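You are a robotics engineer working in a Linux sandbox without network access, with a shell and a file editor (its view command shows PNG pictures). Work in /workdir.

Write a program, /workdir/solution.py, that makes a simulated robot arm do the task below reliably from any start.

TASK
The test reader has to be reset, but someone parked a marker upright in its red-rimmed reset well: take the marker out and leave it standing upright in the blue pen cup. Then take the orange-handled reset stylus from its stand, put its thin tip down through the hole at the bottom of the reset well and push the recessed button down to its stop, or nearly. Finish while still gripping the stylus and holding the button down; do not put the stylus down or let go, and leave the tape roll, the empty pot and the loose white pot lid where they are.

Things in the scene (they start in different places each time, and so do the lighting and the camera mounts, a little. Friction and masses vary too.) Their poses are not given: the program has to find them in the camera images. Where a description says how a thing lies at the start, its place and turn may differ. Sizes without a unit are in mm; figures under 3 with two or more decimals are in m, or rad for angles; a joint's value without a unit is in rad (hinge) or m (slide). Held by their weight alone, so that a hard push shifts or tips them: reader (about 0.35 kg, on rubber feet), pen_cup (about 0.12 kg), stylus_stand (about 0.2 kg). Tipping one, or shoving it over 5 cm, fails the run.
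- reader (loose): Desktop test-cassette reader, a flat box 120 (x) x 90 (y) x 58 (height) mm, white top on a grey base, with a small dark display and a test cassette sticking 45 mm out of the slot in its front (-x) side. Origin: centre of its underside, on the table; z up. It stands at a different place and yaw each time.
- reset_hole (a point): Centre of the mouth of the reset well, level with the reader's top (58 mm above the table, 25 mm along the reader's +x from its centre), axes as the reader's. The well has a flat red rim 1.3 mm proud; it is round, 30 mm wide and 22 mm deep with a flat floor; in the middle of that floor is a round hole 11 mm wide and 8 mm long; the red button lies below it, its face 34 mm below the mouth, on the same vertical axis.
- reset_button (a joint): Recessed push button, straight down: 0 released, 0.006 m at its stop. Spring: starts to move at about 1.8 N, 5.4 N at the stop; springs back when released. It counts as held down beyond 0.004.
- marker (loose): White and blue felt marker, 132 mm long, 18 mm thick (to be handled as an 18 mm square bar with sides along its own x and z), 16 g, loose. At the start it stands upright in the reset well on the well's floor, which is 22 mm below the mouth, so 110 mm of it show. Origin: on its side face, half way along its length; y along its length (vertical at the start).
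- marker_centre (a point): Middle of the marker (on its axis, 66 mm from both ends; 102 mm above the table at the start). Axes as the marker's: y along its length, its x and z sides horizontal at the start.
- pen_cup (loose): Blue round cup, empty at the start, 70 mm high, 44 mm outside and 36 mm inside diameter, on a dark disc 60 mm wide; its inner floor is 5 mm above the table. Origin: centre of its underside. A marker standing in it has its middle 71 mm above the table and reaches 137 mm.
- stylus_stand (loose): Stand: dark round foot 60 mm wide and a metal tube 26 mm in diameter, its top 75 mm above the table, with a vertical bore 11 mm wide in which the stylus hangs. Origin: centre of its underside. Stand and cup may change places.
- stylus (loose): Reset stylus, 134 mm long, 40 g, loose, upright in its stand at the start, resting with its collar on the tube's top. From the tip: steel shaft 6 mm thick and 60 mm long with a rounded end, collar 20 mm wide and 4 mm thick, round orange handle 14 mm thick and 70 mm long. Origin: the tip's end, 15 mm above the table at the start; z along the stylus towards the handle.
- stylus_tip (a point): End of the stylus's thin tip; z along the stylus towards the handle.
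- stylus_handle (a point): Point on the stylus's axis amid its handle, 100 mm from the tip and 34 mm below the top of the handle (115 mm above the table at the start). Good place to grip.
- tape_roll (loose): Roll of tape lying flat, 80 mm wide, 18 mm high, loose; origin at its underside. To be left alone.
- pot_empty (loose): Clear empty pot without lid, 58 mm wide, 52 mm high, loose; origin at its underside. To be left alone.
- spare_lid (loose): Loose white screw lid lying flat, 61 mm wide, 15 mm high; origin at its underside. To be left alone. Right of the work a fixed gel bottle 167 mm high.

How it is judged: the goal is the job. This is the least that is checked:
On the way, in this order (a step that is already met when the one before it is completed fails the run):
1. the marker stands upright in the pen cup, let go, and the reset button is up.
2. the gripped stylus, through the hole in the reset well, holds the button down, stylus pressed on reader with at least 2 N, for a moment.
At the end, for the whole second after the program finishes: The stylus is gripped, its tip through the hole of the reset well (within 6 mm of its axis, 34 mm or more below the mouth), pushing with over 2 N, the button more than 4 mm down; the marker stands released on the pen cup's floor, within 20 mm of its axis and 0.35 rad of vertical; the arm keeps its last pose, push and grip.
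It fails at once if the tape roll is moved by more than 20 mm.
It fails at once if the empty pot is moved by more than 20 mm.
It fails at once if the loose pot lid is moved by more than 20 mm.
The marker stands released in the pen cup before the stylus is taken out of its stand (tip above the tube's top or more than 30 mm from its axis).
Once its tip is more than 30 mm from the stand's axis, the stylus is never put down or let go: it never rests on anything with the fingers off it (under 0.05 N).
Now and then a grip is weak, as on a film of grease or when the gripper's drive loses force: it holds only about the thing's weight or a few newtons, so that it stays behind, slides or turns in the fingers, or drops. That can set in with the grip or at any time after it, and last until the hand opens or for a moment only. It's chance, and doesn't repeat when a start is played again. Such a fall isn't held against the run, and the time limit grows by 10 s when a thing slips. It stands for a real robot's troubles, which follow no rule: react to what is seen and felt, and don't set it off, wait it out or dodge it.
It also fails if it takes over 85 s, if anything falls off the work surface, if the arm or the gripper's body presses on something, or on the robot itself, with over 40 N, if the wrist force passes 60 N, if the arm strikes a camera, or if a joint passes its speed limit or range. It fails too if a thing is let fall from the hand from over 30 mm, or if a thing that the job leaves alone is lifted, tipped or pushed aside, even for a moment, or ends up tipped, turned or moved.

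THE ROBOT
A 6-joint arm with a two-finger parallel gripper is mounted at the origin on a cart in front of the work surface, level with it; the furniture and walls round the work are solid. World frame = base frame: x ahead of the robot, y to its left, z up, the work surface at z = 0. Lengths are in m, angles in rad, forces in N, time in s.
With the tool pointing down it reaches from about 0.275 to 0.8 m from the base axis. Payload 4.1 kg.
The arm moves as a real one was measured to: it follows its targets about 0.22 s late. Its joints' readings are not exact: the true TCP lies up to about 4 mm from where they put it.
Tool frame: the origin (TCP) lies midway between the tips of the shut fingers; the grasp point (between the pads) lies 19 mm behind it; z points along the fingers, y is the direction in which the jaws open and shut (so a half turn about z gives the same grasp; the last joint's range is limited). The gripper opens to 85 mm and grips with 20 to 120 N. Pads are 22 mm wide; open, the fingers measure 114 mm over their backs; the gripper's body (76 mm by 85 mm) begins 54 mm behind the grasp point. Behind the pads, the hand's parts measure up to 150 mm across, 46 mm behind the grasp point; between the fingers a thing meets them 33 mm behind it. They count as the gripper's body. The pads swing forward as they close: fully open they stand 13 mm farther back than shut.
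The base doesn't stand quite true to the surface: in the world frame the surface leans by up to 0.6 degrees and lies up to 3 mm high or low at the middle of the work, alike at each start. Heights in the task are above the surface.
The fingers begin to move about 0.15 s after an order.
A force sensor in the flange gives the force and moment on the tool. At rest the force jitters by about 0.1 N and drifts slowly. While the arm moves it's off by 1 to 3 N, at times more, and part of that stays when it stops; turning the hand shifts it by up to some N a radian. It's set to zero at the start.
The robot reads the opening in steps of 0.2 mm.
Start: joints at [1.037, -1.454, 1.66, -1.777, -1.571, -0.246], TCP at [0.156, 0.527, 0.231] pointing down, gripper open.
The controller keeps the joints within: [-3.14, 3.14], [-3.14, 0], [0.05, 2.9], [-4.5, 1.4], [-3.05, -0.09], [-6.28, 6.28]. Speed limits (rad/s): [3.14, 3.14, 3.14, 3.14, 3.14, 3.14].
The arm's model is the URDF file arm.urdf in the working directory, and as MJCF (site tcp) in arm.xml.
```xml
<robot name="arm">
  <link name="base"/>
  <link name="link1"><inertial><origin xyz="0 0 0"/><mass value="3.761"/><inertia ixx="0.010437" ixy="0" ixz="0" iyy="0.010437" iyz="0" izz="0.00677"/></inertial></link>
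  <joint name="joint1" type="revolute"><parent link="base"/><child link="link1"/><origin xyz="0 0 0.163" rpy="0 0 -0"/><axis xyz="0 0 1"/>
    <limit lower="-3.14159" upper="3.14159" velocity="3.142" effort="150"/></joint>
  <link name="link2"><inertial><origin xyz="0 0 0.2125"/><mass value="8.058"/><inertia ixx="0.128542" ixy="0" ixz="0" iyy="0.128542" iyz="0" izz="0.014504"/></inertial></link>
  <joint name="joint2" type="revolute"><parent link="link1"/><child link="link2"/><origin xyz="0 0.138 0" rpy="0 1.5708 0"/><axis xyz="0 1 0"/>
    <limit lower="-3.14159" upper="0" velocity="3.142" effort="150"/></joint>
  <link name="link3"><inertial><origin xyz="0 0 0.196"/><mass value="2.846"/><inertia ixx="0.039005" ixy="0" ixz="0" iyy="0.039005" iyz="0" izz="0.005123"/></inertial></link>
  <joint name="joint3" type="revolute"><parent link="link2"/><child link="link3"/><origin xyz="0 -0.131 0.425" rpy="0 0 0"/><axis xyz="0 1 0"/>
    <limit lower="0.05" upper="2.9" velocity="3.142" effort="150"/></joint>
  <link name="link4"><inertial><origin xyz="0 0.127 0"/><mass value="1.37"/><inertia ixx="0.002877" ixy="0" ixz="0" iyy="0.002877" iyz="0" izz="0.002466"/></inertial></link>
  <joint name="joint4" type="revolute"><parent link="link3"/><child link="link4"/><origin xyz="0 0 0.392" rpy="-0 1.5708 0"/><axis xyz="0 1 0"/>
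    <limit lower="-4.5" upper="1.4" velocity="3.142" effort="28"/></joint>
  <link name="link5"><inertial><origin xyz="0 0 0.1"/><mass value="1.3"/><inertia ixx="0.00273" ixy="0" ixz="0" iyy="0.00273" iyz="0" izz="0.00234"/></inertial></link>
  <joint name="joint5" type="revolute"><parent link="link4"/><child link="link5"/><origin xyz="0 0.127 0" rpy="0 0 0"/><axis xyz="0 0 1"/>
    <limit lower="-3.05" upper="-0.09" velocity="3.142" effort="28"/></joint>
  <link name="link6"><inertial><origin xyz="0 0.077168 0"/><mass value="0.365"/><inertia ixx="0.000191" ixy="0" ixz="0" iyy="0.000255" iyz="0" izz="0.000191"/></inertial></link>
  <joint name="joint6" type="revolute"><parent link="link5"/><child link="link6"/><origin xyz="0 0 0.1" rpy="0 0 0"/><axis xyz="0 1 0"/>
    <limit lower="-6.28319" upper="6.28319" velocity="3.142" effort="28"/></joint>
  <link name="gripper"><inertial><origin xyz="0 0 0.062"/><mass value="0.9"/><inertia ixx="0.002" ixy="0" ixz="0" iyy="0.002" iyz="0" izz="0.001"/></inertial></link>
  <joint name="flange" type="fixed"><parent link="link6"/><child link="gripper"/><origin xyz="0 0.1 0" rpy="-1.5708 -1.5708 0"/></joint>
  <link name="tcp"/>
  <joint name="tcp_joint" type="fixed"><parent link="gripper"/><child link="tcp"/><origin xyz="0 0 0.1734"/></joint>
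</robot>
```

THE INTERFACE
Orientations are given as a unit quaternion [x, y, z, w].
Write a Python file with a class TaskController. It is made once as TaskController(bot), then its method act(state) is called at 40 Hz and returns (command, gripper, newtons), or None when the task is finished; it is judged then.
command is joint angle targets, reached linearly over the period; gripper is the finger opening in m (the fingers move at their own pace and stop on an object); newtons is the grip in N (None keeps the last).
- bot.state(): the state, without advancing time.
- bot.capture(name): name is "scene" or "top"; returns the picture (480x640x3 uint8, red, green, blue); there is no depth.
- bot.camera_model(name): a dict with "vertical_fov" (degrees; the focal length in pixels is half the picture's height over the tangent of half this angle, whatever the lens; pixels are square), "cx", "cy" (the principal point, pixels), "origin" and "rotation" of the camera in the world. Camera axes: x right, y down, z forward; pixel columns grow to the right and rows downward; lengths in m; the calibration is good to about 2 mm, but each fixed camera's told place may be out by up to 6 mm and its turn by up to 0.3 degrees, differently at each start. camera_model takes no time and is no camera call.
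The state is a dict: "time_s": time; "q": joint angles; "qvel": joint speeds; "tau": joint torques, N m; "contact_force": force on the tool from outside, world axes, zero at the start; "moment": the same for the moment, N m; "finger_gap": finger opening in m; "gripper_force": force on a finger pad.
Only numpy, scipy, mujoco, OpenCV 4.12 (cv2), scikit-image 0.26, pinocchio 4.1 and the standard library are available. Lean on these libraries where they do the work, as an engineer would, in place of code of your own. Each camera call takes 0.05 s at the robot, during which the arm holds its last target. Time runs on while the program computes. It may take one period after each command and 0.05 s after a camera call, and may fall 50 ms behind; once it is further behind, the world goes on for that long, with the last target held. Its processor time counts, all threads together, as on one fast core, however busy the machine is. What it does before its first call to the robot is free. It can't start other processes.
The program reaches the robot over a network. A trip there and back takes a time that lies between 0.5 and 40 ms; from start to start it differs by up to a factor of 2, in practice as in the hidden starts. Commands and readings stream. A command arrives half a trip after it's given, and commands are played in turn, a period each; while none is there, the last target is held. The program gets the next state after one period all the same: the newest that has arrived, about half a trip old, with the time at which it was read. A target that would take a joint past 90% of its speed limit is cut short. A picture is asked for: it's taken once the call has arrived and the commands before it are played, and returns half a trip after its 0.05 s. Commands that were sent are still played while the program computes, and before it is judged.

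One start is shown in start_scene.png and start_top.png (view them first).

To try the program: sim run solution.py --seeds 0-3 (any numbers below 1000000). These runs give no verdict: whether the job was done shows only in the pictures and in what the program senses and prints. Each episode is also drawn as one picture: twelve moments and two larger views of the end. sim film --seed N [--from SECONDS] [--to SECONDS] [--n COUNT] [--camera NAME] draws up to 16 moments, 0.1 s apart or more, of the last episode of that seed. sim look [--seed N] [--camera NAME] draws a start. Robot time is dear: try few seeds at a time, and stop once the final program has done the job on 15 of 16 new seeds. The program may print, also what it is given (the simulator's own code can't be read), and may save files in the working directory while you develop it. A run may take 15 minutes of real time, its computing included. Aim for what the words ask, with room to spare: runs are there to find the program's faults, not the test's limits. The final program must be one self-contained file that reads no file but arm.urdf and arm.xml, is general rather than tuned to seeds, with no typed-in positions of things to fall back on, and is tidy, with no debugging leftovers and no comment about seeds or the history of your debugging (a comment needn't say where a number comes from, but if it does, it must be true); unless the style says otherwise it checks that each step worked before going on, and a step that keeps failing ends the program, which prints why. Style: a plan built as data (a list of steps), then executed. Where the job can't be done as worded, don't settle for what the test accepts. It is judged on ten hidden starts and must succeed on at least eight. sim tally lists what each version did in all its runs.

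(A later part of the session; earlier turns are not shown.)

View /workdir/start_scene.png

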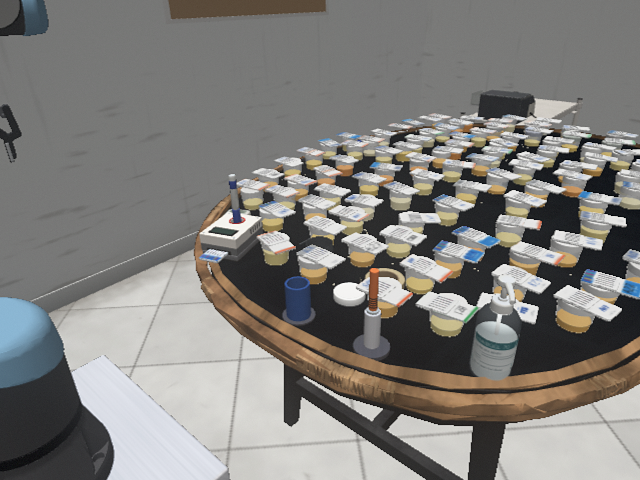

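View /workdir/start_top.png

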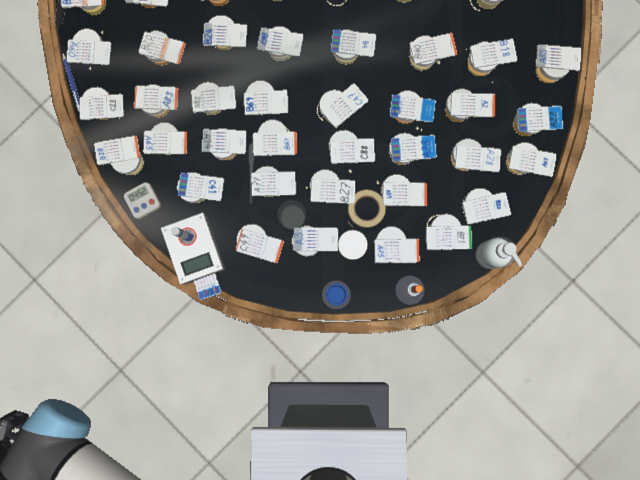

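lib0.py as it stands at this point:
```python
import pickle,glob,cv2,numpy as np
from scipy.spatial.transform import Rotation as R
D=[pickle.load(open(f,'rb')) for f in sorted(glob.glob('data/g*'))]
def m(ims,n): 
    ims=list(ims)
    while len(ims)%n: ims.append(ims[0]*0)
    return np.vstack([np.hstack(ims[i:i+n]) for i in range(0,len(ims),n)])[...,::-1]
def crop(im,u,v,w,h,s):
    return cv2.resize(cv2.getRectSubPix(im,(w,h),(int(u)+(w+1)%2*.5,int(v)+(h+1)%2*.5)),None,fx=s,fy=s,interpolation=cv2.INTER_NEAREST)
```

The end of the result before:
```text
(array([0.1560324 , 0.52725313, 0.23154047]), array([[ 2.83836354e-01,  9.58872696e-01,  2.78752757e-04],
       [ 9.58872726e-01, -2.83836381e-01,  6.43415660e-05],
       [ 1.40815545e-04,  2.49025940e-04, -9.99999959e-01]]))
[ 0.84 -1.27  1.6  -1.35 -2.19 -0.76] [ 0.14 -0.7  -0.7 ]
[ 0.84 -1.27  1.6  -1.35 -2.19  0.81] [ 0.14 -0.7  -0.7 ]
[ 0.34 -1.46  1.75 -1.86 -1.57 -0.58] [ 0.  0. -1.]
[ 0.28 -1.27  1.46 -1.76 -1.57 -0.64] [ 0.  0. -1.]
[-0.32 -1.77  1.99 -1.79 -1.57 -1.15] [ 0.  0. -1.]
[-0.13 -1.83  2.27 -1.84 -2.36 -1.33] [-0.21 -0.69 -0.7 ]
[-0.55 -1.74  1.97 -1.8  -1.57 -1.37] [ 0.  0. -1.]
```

```bash
cd /workdir; sim run ex1.py --seeds 0; python3 - <<'E'
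from lib0 import *
E=pickle.load(open('data/e000.pkl','rb'))
S=E['shots']
cv2.imwrite('z.png',m([S[i][c] for i in (1,4,5,7,9,12) for c in ('top','scene')],4))
E
python3 -c "import matplotlib; print(matplotlib.__version__)"
```

View /workdir/z.png

```text
seed 0: ran (47.77 s, 0.05 s of it while the program computed)
  peaks (forces smoothed over 0.04 s; joint_speed as a share of its limit): {'wrist_N': 0.93, 'joint_speed': 0.5}
  printed:
    (array([0.15609731, 0.52736141, 0.23129953]), array([[ 2.83832518e-01,  9.58873872e-01, -1.29187025e-06],
           [ 9.58873871e-01, -2.83832518e-01, -1.64037956e-05],
           [-1.60958457e-05,  3.41718997e-06, -1.00000000e+00]]))
seed 0 drawn, picture: /workdir/pics/film_15_0.png
1 run
Traceback (most recent call last):
  File "<string>", line 1, in <module>
    import matplotlib; print(matplotlib.__version__)
    ^^^^^^^^^^^^^^^^^
ModuleNotFoundError: No module named 'matplotlib'
```

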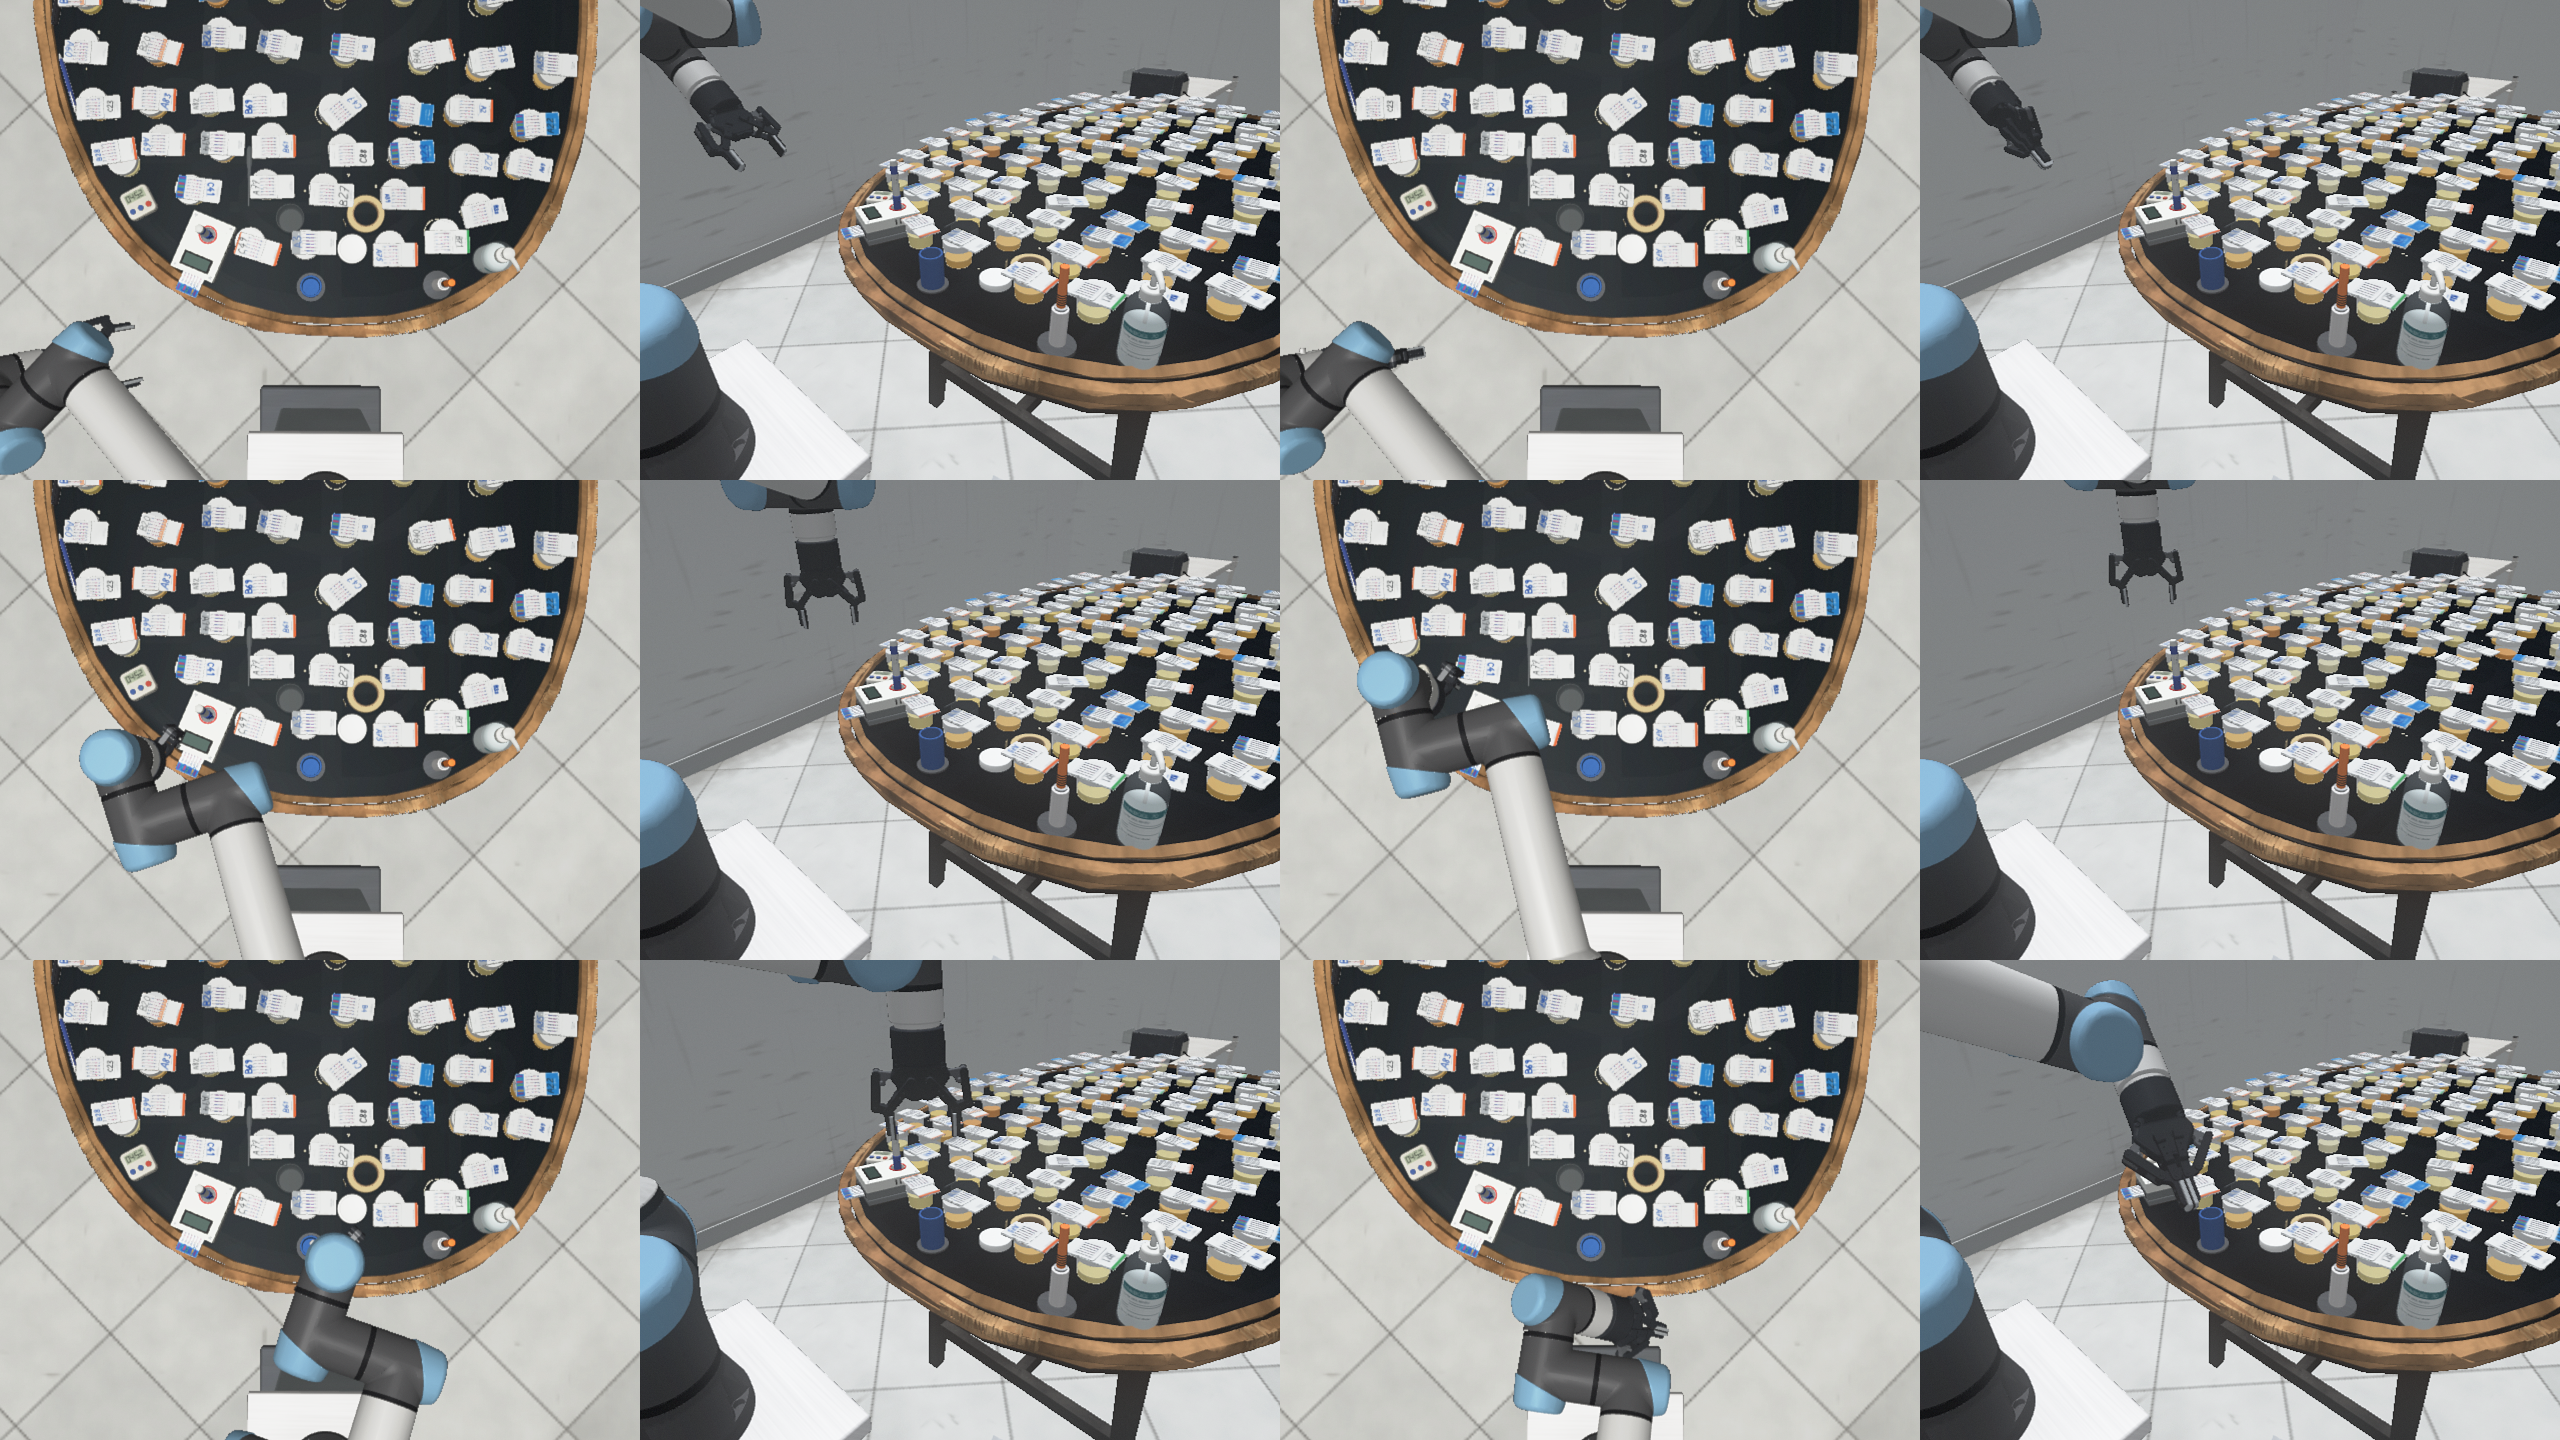

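```bash
cd /workdir; cat >> lib0.py <<'E'
exec(open('base.txt').read())
arm=Arm()
def plot(t,rows,fn='p.png',W=1800,H=220):
    out=[]
    for name,Y in rows:
        Y=np.array(Y,float).reshape(len(t),-1); im=np.full((H,W,3),255,np.uint8); lo,hi=Y.min(),Y.max()+1e-9
        X=lambda t_:(t_-t[0])/(t[-1]-t[0])*(W-1)
        for s in np.arange(np.ceil(t[0]),t[-1]):
            cv2.line(im,(int(X(s)),0),(int(X(s)),H),(225,)*3); cv2.putText(im,'%d'%s,(int(X(s)),H-3),0,.4,(0,0,0))
        y0=int(H-10-(0-lo)/(hi-lo)*(H-25)); cv2.line(im,(0,y0),(W,y0),(200,)*3)
        for k in range(Y.shape[1]):
            cv2.polylines(im,[np.c_[X(t),H-10-(Y[:,k]-lo)/(hi-lo)*(H-25)].astype(np.int32)],False,[(0,0,255),(0,160,0),(255,0,0),(0,0,0),(200,0,200),(0,160,200)][k])
        cv2.putText(im,'%s %.3f..%.3f'%(name,lo,hi),(5,14),0,.5,(0,0,0)); cv2.line(im,(0,H-1),(W,H-1),(0,0,0)); out.append(im)
    cv2.imwrite(fn,np.vstack(out))
def plog(L,a=0,b=999,fn='p.png'):
    L=[l for l in L if a<=l[0]['time_s']<=b]
    g=lambda k:np.array([l[0][k] for l in L]); t=g('time_s'); P=np.array([arm.fk(l[0]['q'])[0] for l in L]); C=np.array([arm.fk(l[1])[0] for l in L])
    plot(t,[('z',np.c_[P[:,2],C[:,2]]),('err',np.clip(P-C,-.003,.003)*1e3),('F',g('contact_force')),('M',g('moment')),('gap',g('finger_gap')*1e3),('gf',g('gripper_force'))],fn)
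def proj(c,p):
    x=(np.array(p)-c['origin'])@R.from_quat(c['rotation']).as_matrix(); f=240/np.tan(np.radians(c['vertical_fov'])/2)
    return x[...,:2]/x[...,2:]*f+[c['cx'],c['cy']]
E
python3 - <<'E'
from lib0 import *
E=pickle.load(open('data/e000.pkl','rb'))
plog(E['log'])
S=E['shots']; a=[]
for i,c in ((1,'scene'),(2,'scene'),(5,'scene'),(6,'scene'),(7,'scene'),(8,'scene'),(1,'top'),(2,'top')):
    p,Rm=arm.fk(S[i]['st']['q']); u=proj(E['cams'][c],p); im=crop(S[i][c],u[0],u[1]-10,71,71,7).copy()
    cv2.circle(im,(int((u[0]-int(u[0])+35.5)*7),int((u[1]-int(u[1]-10)+35.5)*7)),3,(255,0,0),-1); a.append(im)
for i in (5,7,9,13):
    p,Rm=arm.fk(S[i]['st']['q']); u=proj(E['cams']['top'],p-Rm[:,2]*.33); a.append(crop(S[i]['top'],u[0],u[1],71,71,7))
cv2.imwrite('z.png',m(a,4))
E
```

View /workdir/z.png

View /workdir/p.png

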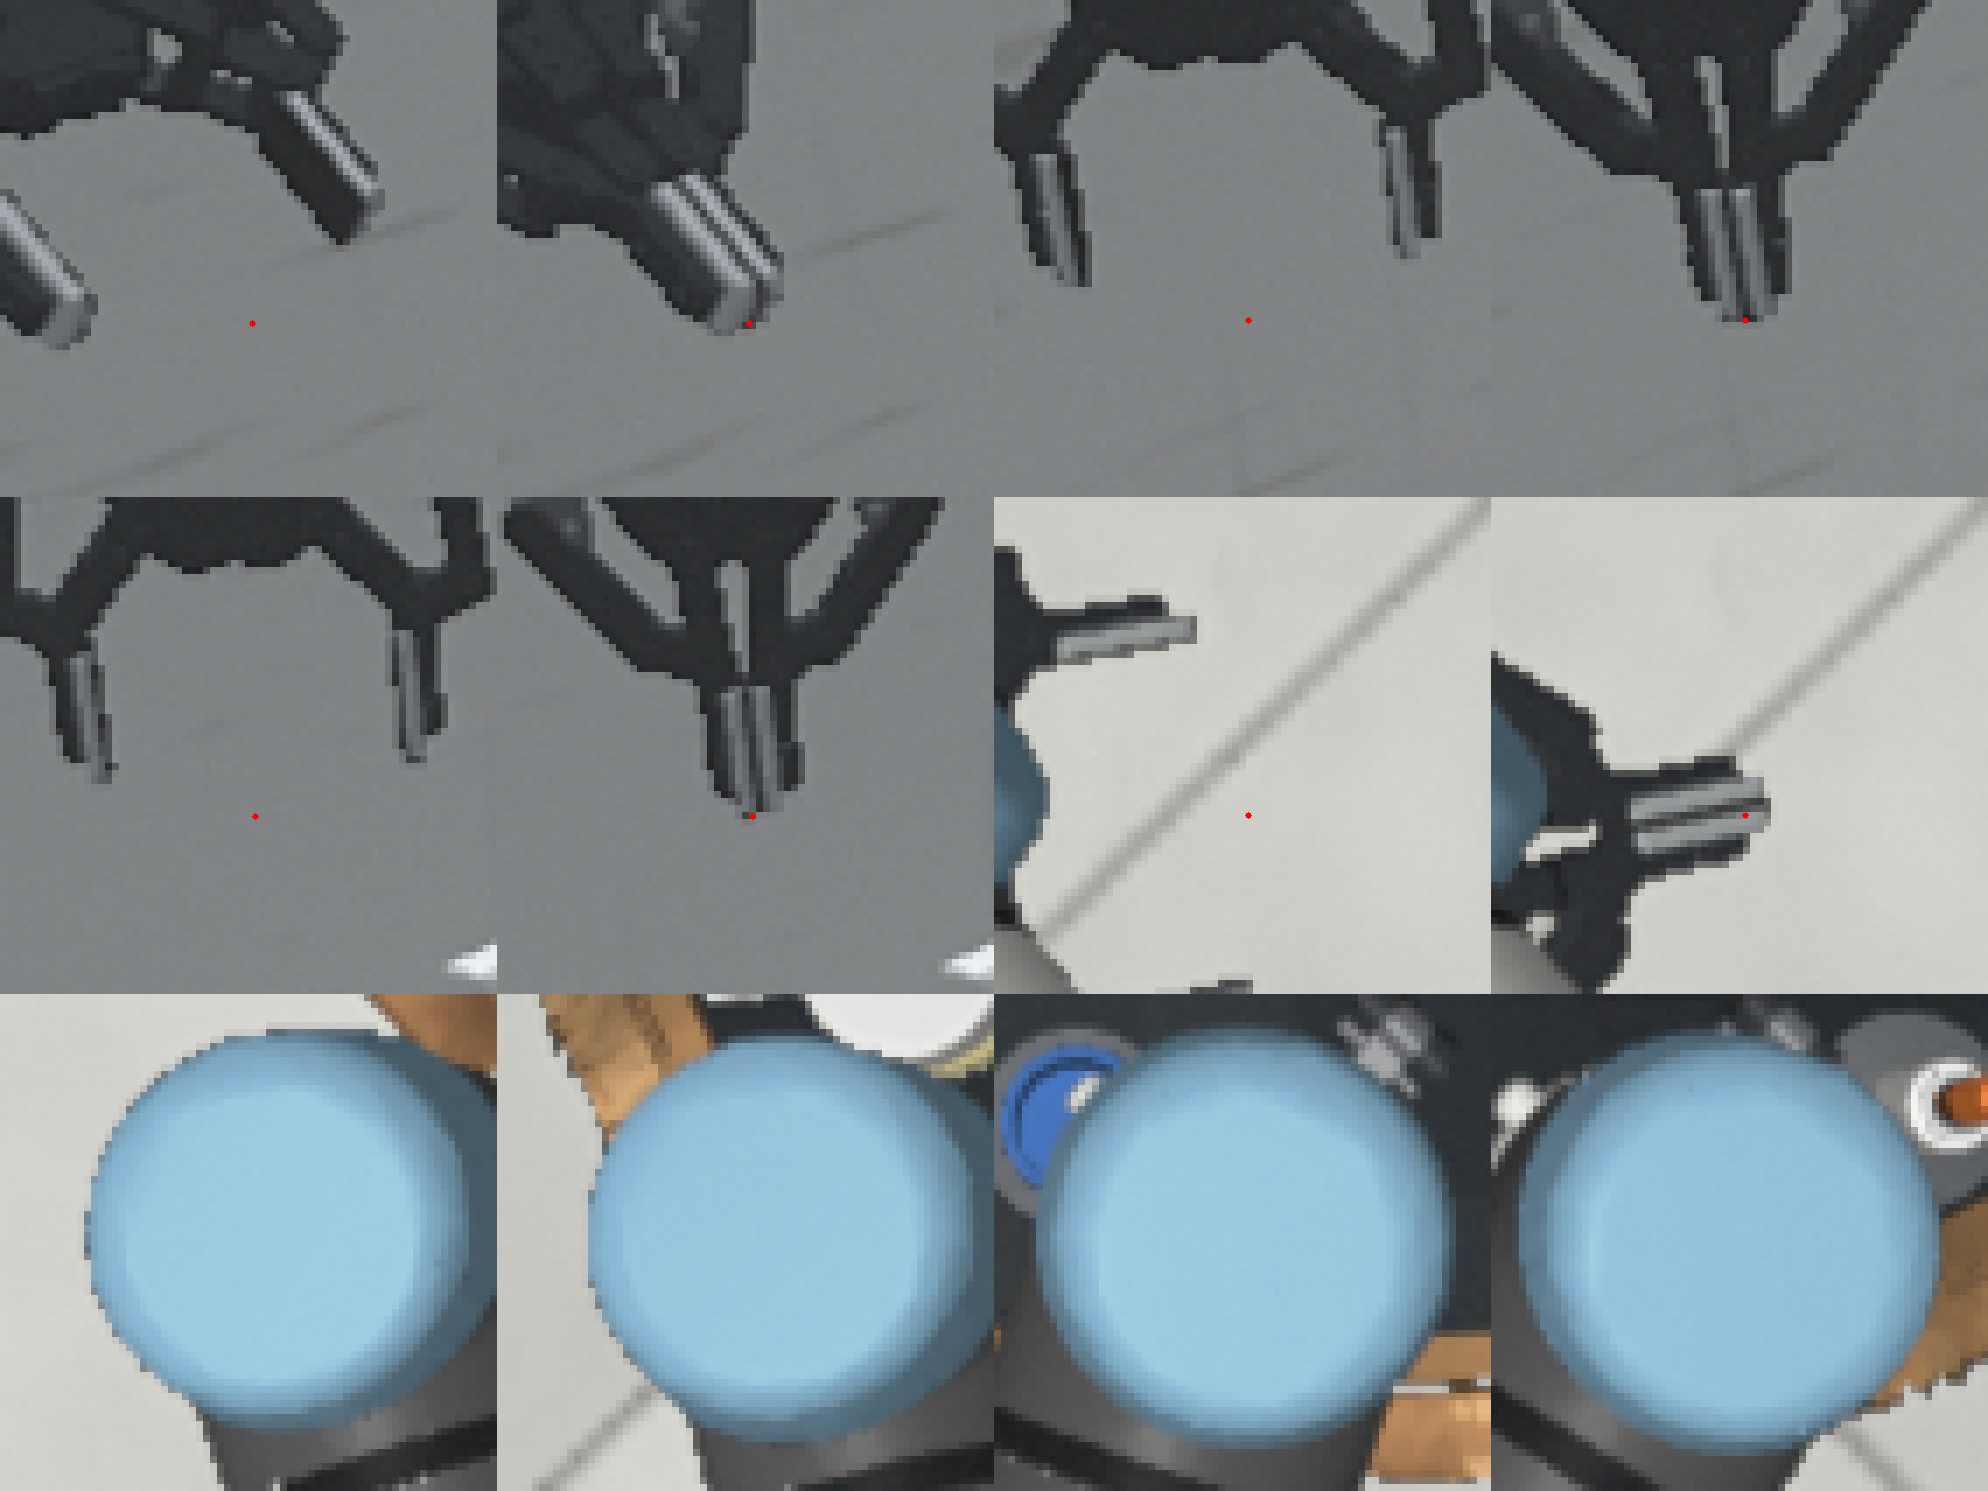

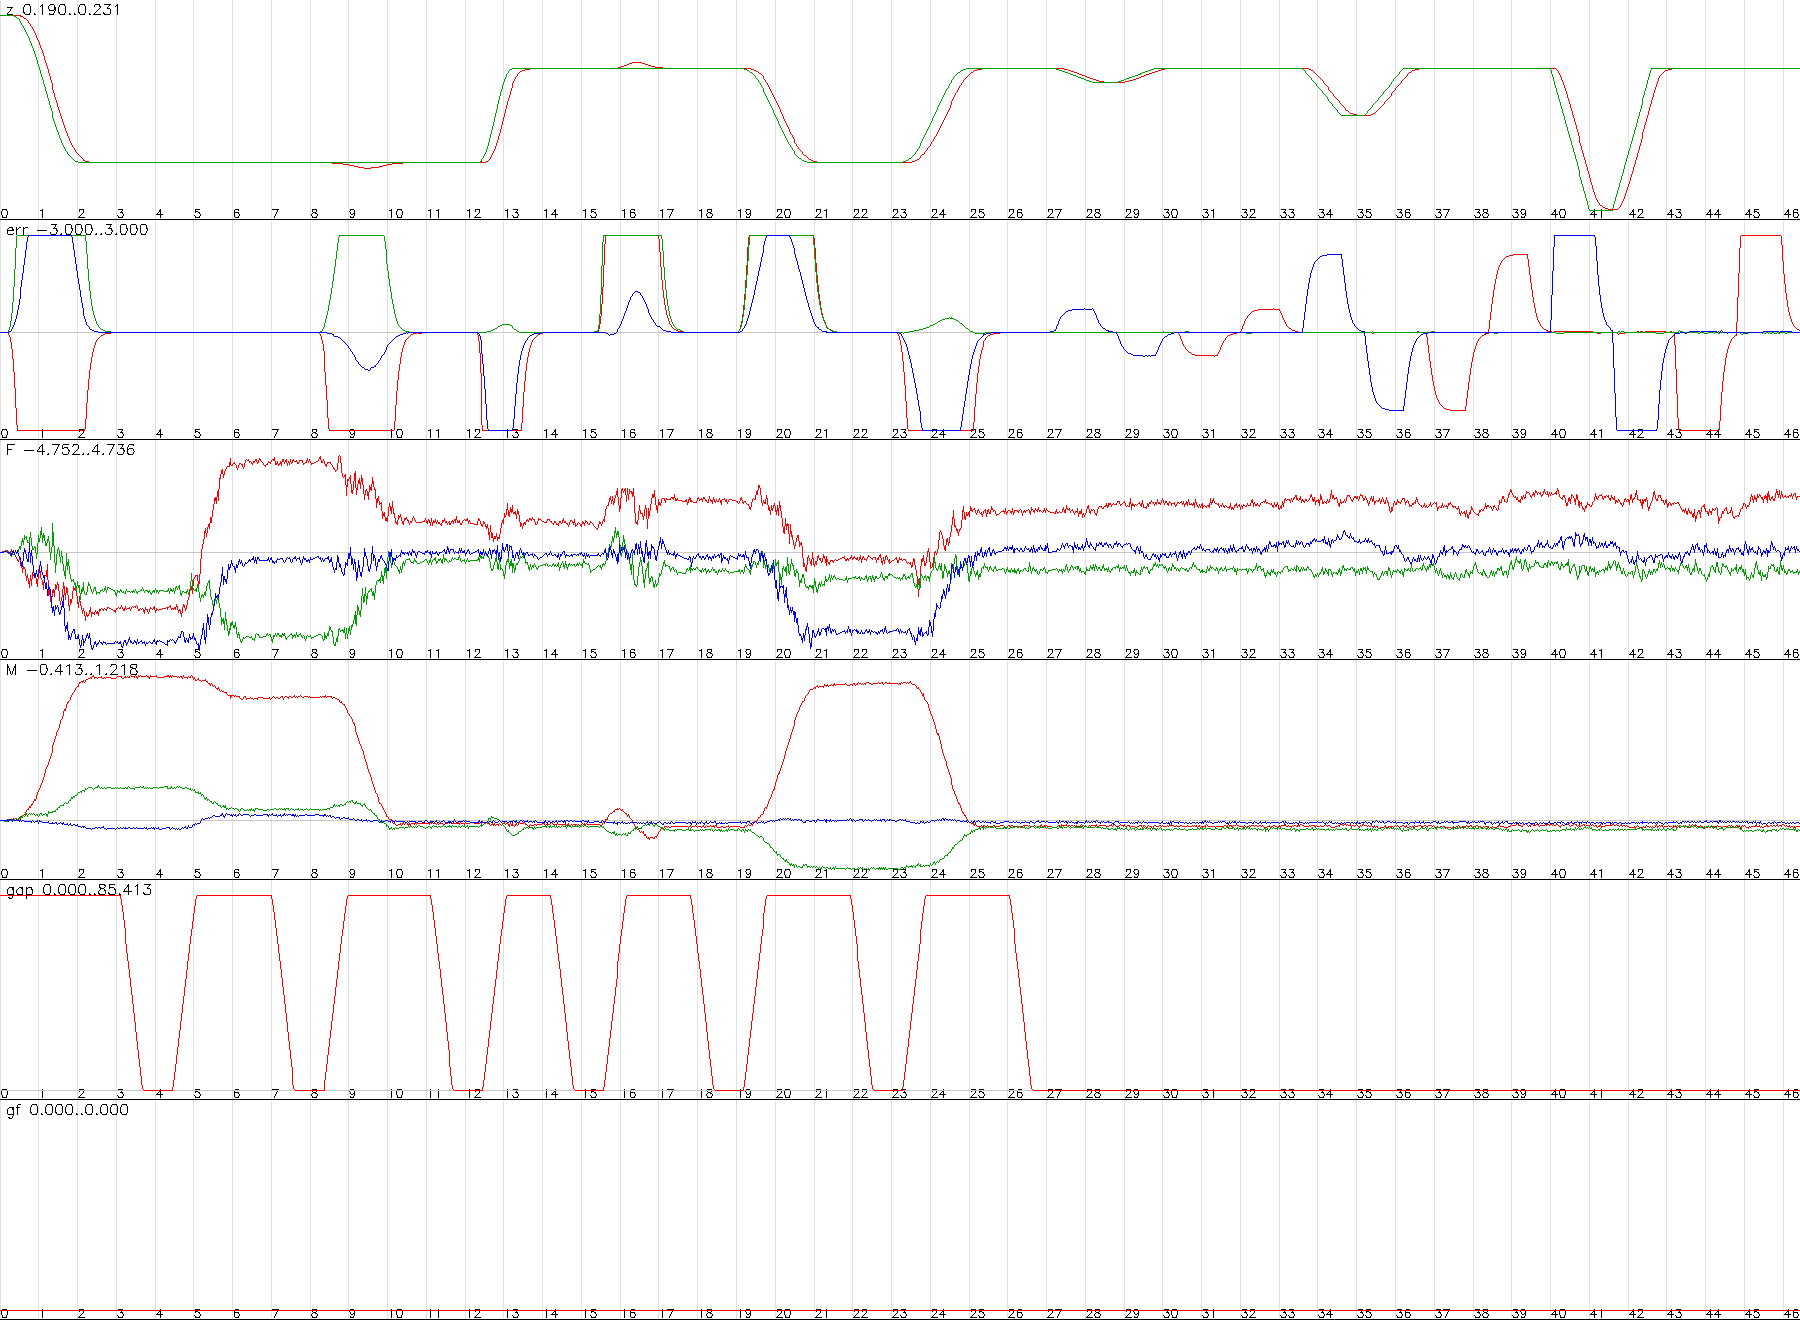

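```bash
cd /workdir; cat base.txt - > ex2.py <<'E'
class TaskController(Base):
    def run(s):
        s.shot('bg'); yield
        s.g=0
        P=[(.33,.36,.2),(.45,.33,.2),(.56,.3,.2),(.66,.25,.2),(.66,.05,.2),(.54,.12,.2),(.42,.14,.2),(.32,.1,.2),(.42,0,.2),(.34,-.1,.2),(.42,-.18,.22),(.55,-.1,.2),(.63,-.2,.24),(.45,-.32,.24),
           (.45,-.2,.4),(.36,0,.4),(.55,0,.4),(.55,.2,.4),(.4,.25,.4),(.42,.1,.5),(.5,.28,.3),(.42,.05,.3)]
        for p in P:
            az=np.arctan2(p[1]+.48,p[0]+.03)
            yield from s.move(p,down(az-np.pi/2),1.1); yield from s.wait(.5); s.shot('shut')
E
sim run ex2.py --seeds 1-2
cat > capfit.py <<'E'
from lib0 import *
from scipy.ndimage import map_coordinates
from scipy.optimize import least_squares
def capedge(im,u,r):
    f=im.astype(np.float32); s=(np.minimum(f[...,2],f[...,1]+15)-f[...,0])/(f[...,2]+20)
    mk=((s>.13)&(f[...,1]>f[...,0]+8)&(f[...,1]>.72*f[...,2])).astype(np.uint8); return s,mk
if __name__=='__main__':
    a=[]
    for fn in ('e001','e002'):
        E=pickle.load(open('data/%s.pkl'%fn,'rb'))
        for S in E['shots'][1::2]:
            p,Rm=arm.fk(S['st']['q']); u=proj(E['cams']['top'],p-Rm[:,2]*.32); a.append(crop(S['top'],u[0],u[1],101,101,3))
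    cv2.imwrite('z.png',m(a,6))
    print(S['top'][int(u[1]),int(u[0])-45:int(u[0])+45:2].tolist())
E
python3 capfit.py
```

View /workdir/z.png

```text
seed 1: ran (39.86 s, 0.1 s of it while the program computed)
  peaks (forces smoothed over 0.04 s; joint_speed as a share of its limit): {'wrist_N': 1.37, 'joint_speed': 0.26}
seed 2: ran (39.79 s, 0.05 s of it while the program computed)
  peaks (forces smoothed over 0.04 s; joint_speed as a share of its limit): {'wrist_N': 1.37, 'joint_speed': 0.26}
seed 1 drawn, picture: /workdir/pics/film_17_1.png
seed 2 drawn, picture: /workdir/pics/film_17_2.png
2 run
[[209, 208, 201], [208, 208, 201], [208, 207, 200], [207, 206, 200], [208, 207, 201], [207, 207, 200], [207, 206, 199], [206, 205, 199], [200, 197, 191], [134, 181, 209], [147, 197, 221], [165, 214, 230], [172, 216, 232], [172, 216, 232], [170, 216, 232], [170, 216, 231], [171, 216, 232], [170, 215, 231], [169, 216, 231], [170, 215, 231], [170, 215, 231], [170, 215, 231], [169, 215, 231], [169, 215, 231], [169, 214, 230], [169, 214, 230], [168, 214, 230], [167, 213, 230], [167, 213, 230], [168, 214, 230], [168, 214, 230], [167, 213, 230], [166, 213, 229], [163, 209, 227], [143, 188, 214], [119, 158, 180], [107, 143, 163], [80, 104, 118], [66, 85, 96], [56, 72, 82], [55, 72, 80], [57, 73, 83], [40, 45, 48], [37, 36, 37], [37, 36, 36]]
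```

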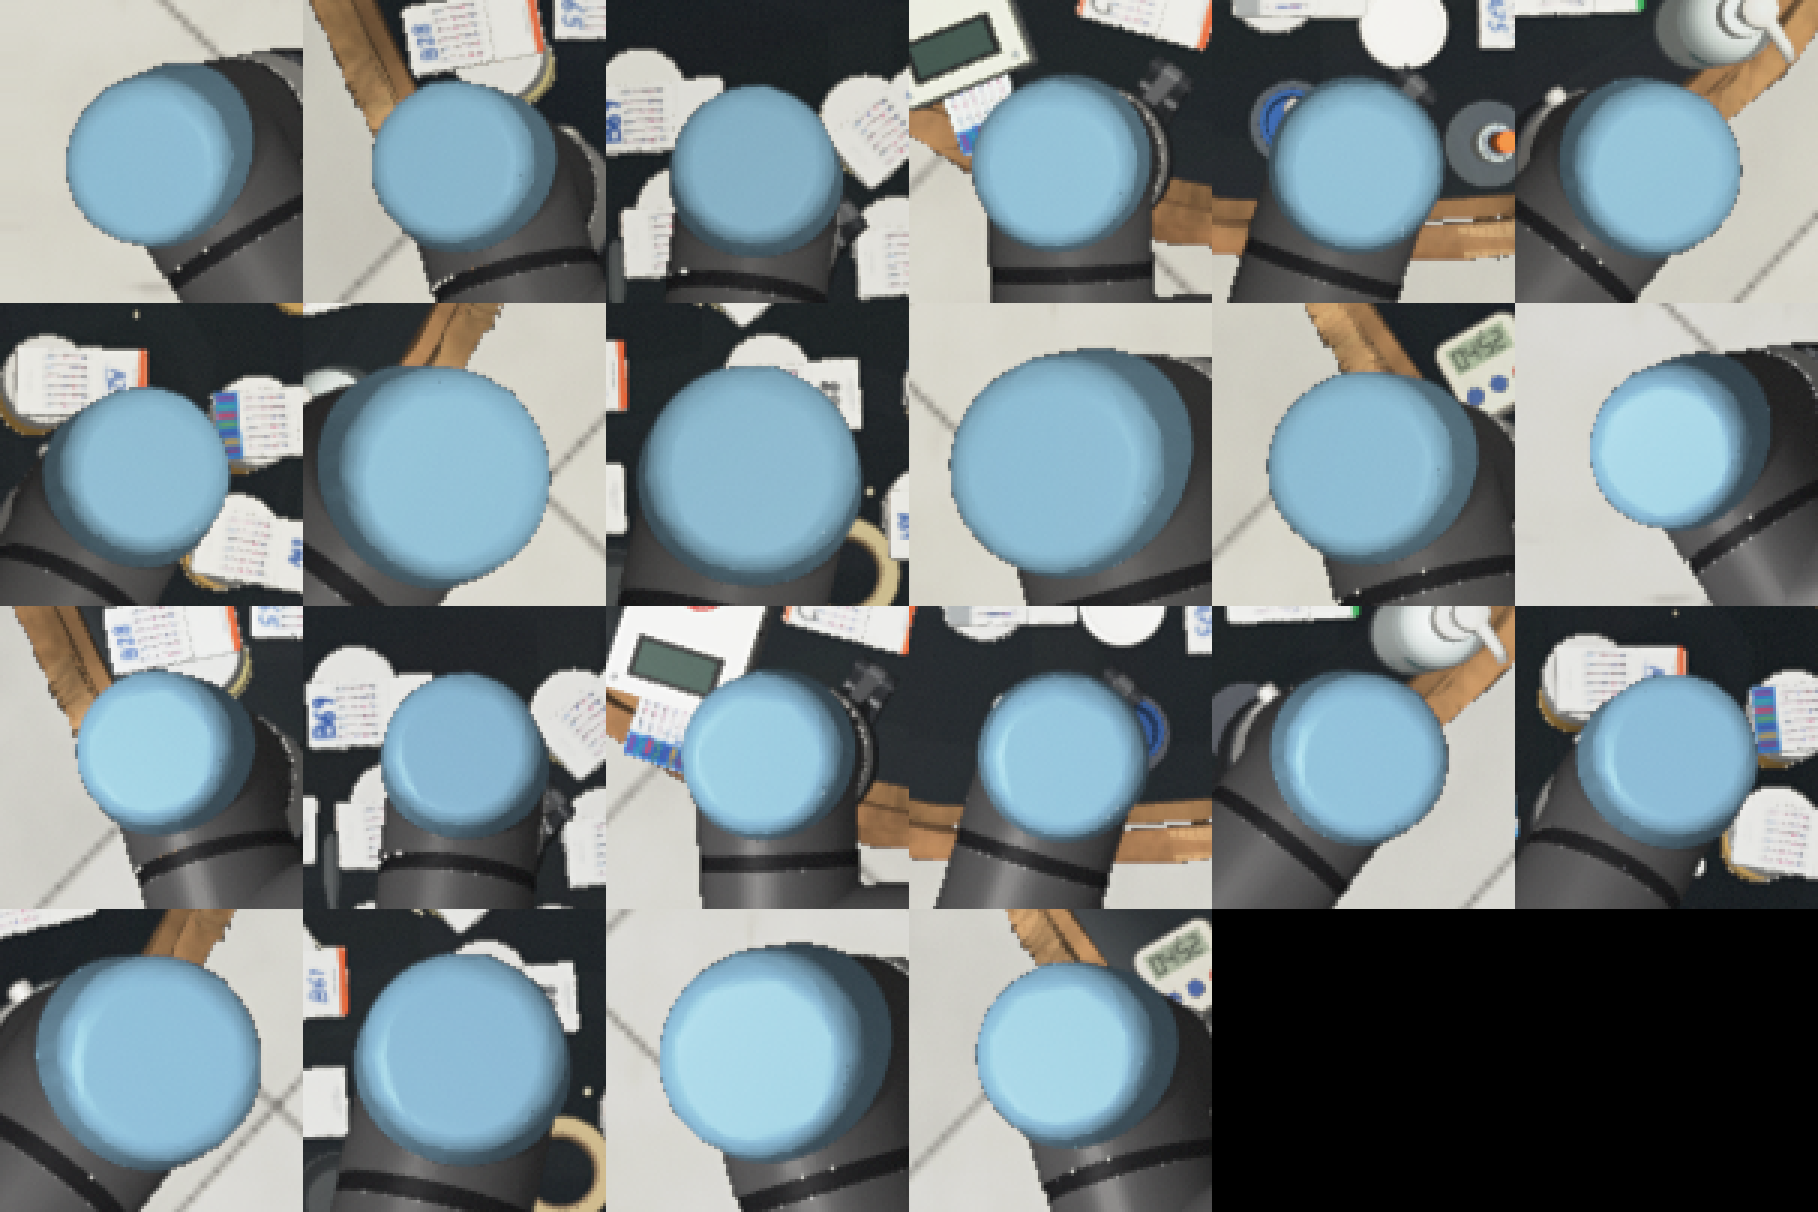

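```bash
cd /workdir; cat > capfit.py <<'E'
from lib0 import *
from scipy.ndimage import map_coordinates
from scipy.optimize import least_squares
def capmask(im):
    f=im.astype(np.float32); r,g,b=f[...,0],f[...,1],f[...,2]
    return (b-r>.14*b+4)&(g-r>.5*(b-r))&(b>45)
def outline(im,u):
    mk=capmask(im).astype(np.uint8); mk=cv2.morphologyEx(mk,cv2.MORPH_OPEN,np.ones((5,5)))
    n,l=cv2.connectedComponents(mk); mk=(l==l[int(u[1]),int(u[0])]).astype(np.float32)
    from skimage.measure import find_contours
    return max(find_contours(cv2.GaussianBlur(mk,(0,0),1),.5),key=len)[::3,::-1]
def pr(c,d,k,p):
    x=(p-c['origin']-d[:3])@(R.from_rotvec(d[3:])*R.from_quat(c['rotation'])).as_matrix(); f=240/np.tan(np.radians(c['vertical_fov'])/2)
    n=x[...,:2]/x[...,2:]; return n*(1+k*(n*n).sum(-1,keepdims=True))*f+[c['cx'],c['cy']]
def unp(c,d,k,u):
    f=240/np.tan(np.radians(c['vertical_fov'])/2); n0=(u-[c['cx'],c['cy']])/f; n=n0
    for i in range(5): n=n0/(1+k*(n*n).sum(-1,keepdims=True))
    return c['origin']+d[:3], np.c_[n,np.ones(len(n))]@(R.from_rotvec(d[3:])*R.from_quat(c['rotation'])).as_matrix().T
obs=[];C=[]
for j,fn in enumerate(('e001','e002','e000')):
    E=pickle.load(open('data/%s.pkl'%fn,'rb')); C.append(E['cams']['top'])
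    for S in E['shots'][1:] if j<2 else [E['shots'][i] for i in (5,7,9,13)]:
        p,Rm=arm.fk(S['st']['q']); u=proj(C[j],p-Rm[:,2]*.32); o=outline(S['top'],u)
        if o.min()>3: obs.append((j,S['st']['q'],o))
def res(x,split=False,useq=1):
    out=[]
    for j,q,o in obs:
        p,Rm=arm.fk(q+useq*x[28+5*j:33+5*j]@np.eye(5,6)); O,d=unp(C[j],x[10+6*j:16+6*j],x[0],o)
        R5=arm.d.xmat[5].reshape(3,3); rad=R5[:,2]; p=p+x[7]*rad+x[8]*np.cross(Rm[:,2],rad)
        O=(O-p)@Rm; d=d@Rm
        hs=np.interp(np.linspace(0,2,9),[0,1,2],x[1:4]); rs=np.interp(np.linspace(0,2,9),[0,1,2],x[4:7])
        e=np.min([np.linalg.norm(O[:2]+d[:,:2]*((-h-O[2])/d[:,2:]),axis=1)-r for h,r in zip(hs,rs)],0); out.append(e*1e3)
    if split: return out
    return np.r_[np.concatenate(out)*.3,(x[10:28].reshape(3,6)/np.r_[[.003]*3,[.003]*3]).ravel()*.3,x[28:]/.002*.3]
if __name__=='__main__':
  for useq in (0,1):
    x=np.zeros(43); x[1:7]=[.322,.312,.29,.034,.037,.039]
    s=least_squares(res,x,loss='soft_l1',f_scale=.2,x_scale=1e-3,kwargs=dict(useq=useq),max_nfev=40); x=s.x
    np.set_printoptions(precision=2,suppress=True)
    print(s.cost,'k %.4f'%x[0],x[1:10]*1e3); print(x[10:28].reshape(3,6)*1e3); print(x[28:].reshape(3,5)*1e3)
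    print(np.array([np.median(abs(e)) for e in res(x,True,useq)]))
E
time python3 capfit.py
```

```text
115.96354981576425 k 0.0239 [322.8  319.56 308.97  35.67  36.82  38.84  -5.03   1.07 -51.32]
[[-2.38 -0.21  3.84 -3.43 -2.48  4.49]
 [-7.1   2.97 -1.59 -1.87  0.24  5.18]
 [-8.12  1.22 -0.55  0.08 -0.87  8.28]]
[[0. 0. 0. 0. 0.]
 [0. 0. 0. 0. 0.]
 [0. 0. 0. 0. 0.]]
[0.83 0.79 0.74 1.21 0.68 0.6  0.63 0.87 0.33 0.62 0.66 0.57 0.65 1.06
 0.65 0.52 0.53 1.19 0.84 0.45 0.84 0.38 0.61 0.7  0.83 1.18 0.69 0.8
 0.52 0.71 0.39 0.78 0.59 0.63 0.83 0.78 0.63 0.46 0.6  0.9  0.68 0.46
 0.62 0.33 0.64 0.72 0.3  0.5 ]
91.11542630109261 k 0.0364 [ 333.91  321.12  317.38   35.02   38.47   39.47  -10.22    0.46 -132.52]
[[ 1.37 -1.64 -1.2  -2.5   0.52  3.63]
 [-3.27  1.35 -7.11 -1.22  3.55  3.36]
 [-2.22  5.35  2.06 -6.48  3.22  7.53]]
[[ -0.58   0.64   2.88 182.51  14.18]
 [ -1.42   0.07   4.04 182.87  16.93]
 [ -3.33  21.35   3.4    2.72   0.79]]
[0.64 0.56 0.59 0.82 0.58 0.43 0.41 0.76 0.37 0.51 0.55 0.62 0.62 0.67
 0.46 0.51 0.35 0.52 0.59 0.35 0.55 0.31 0.51 0.56 0.57 0.73 0.7  0.45
 0.27 0.64 0.37 0.51 0.41 0.71 0.77 0.5  0.44 0.58 0.41 0.52 0.5  0.35
 0.44 0.3  0.64 0.85 0.36 0.51]

real	0m21.530s
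user	0m33.947s
sys	0m0.211s
```

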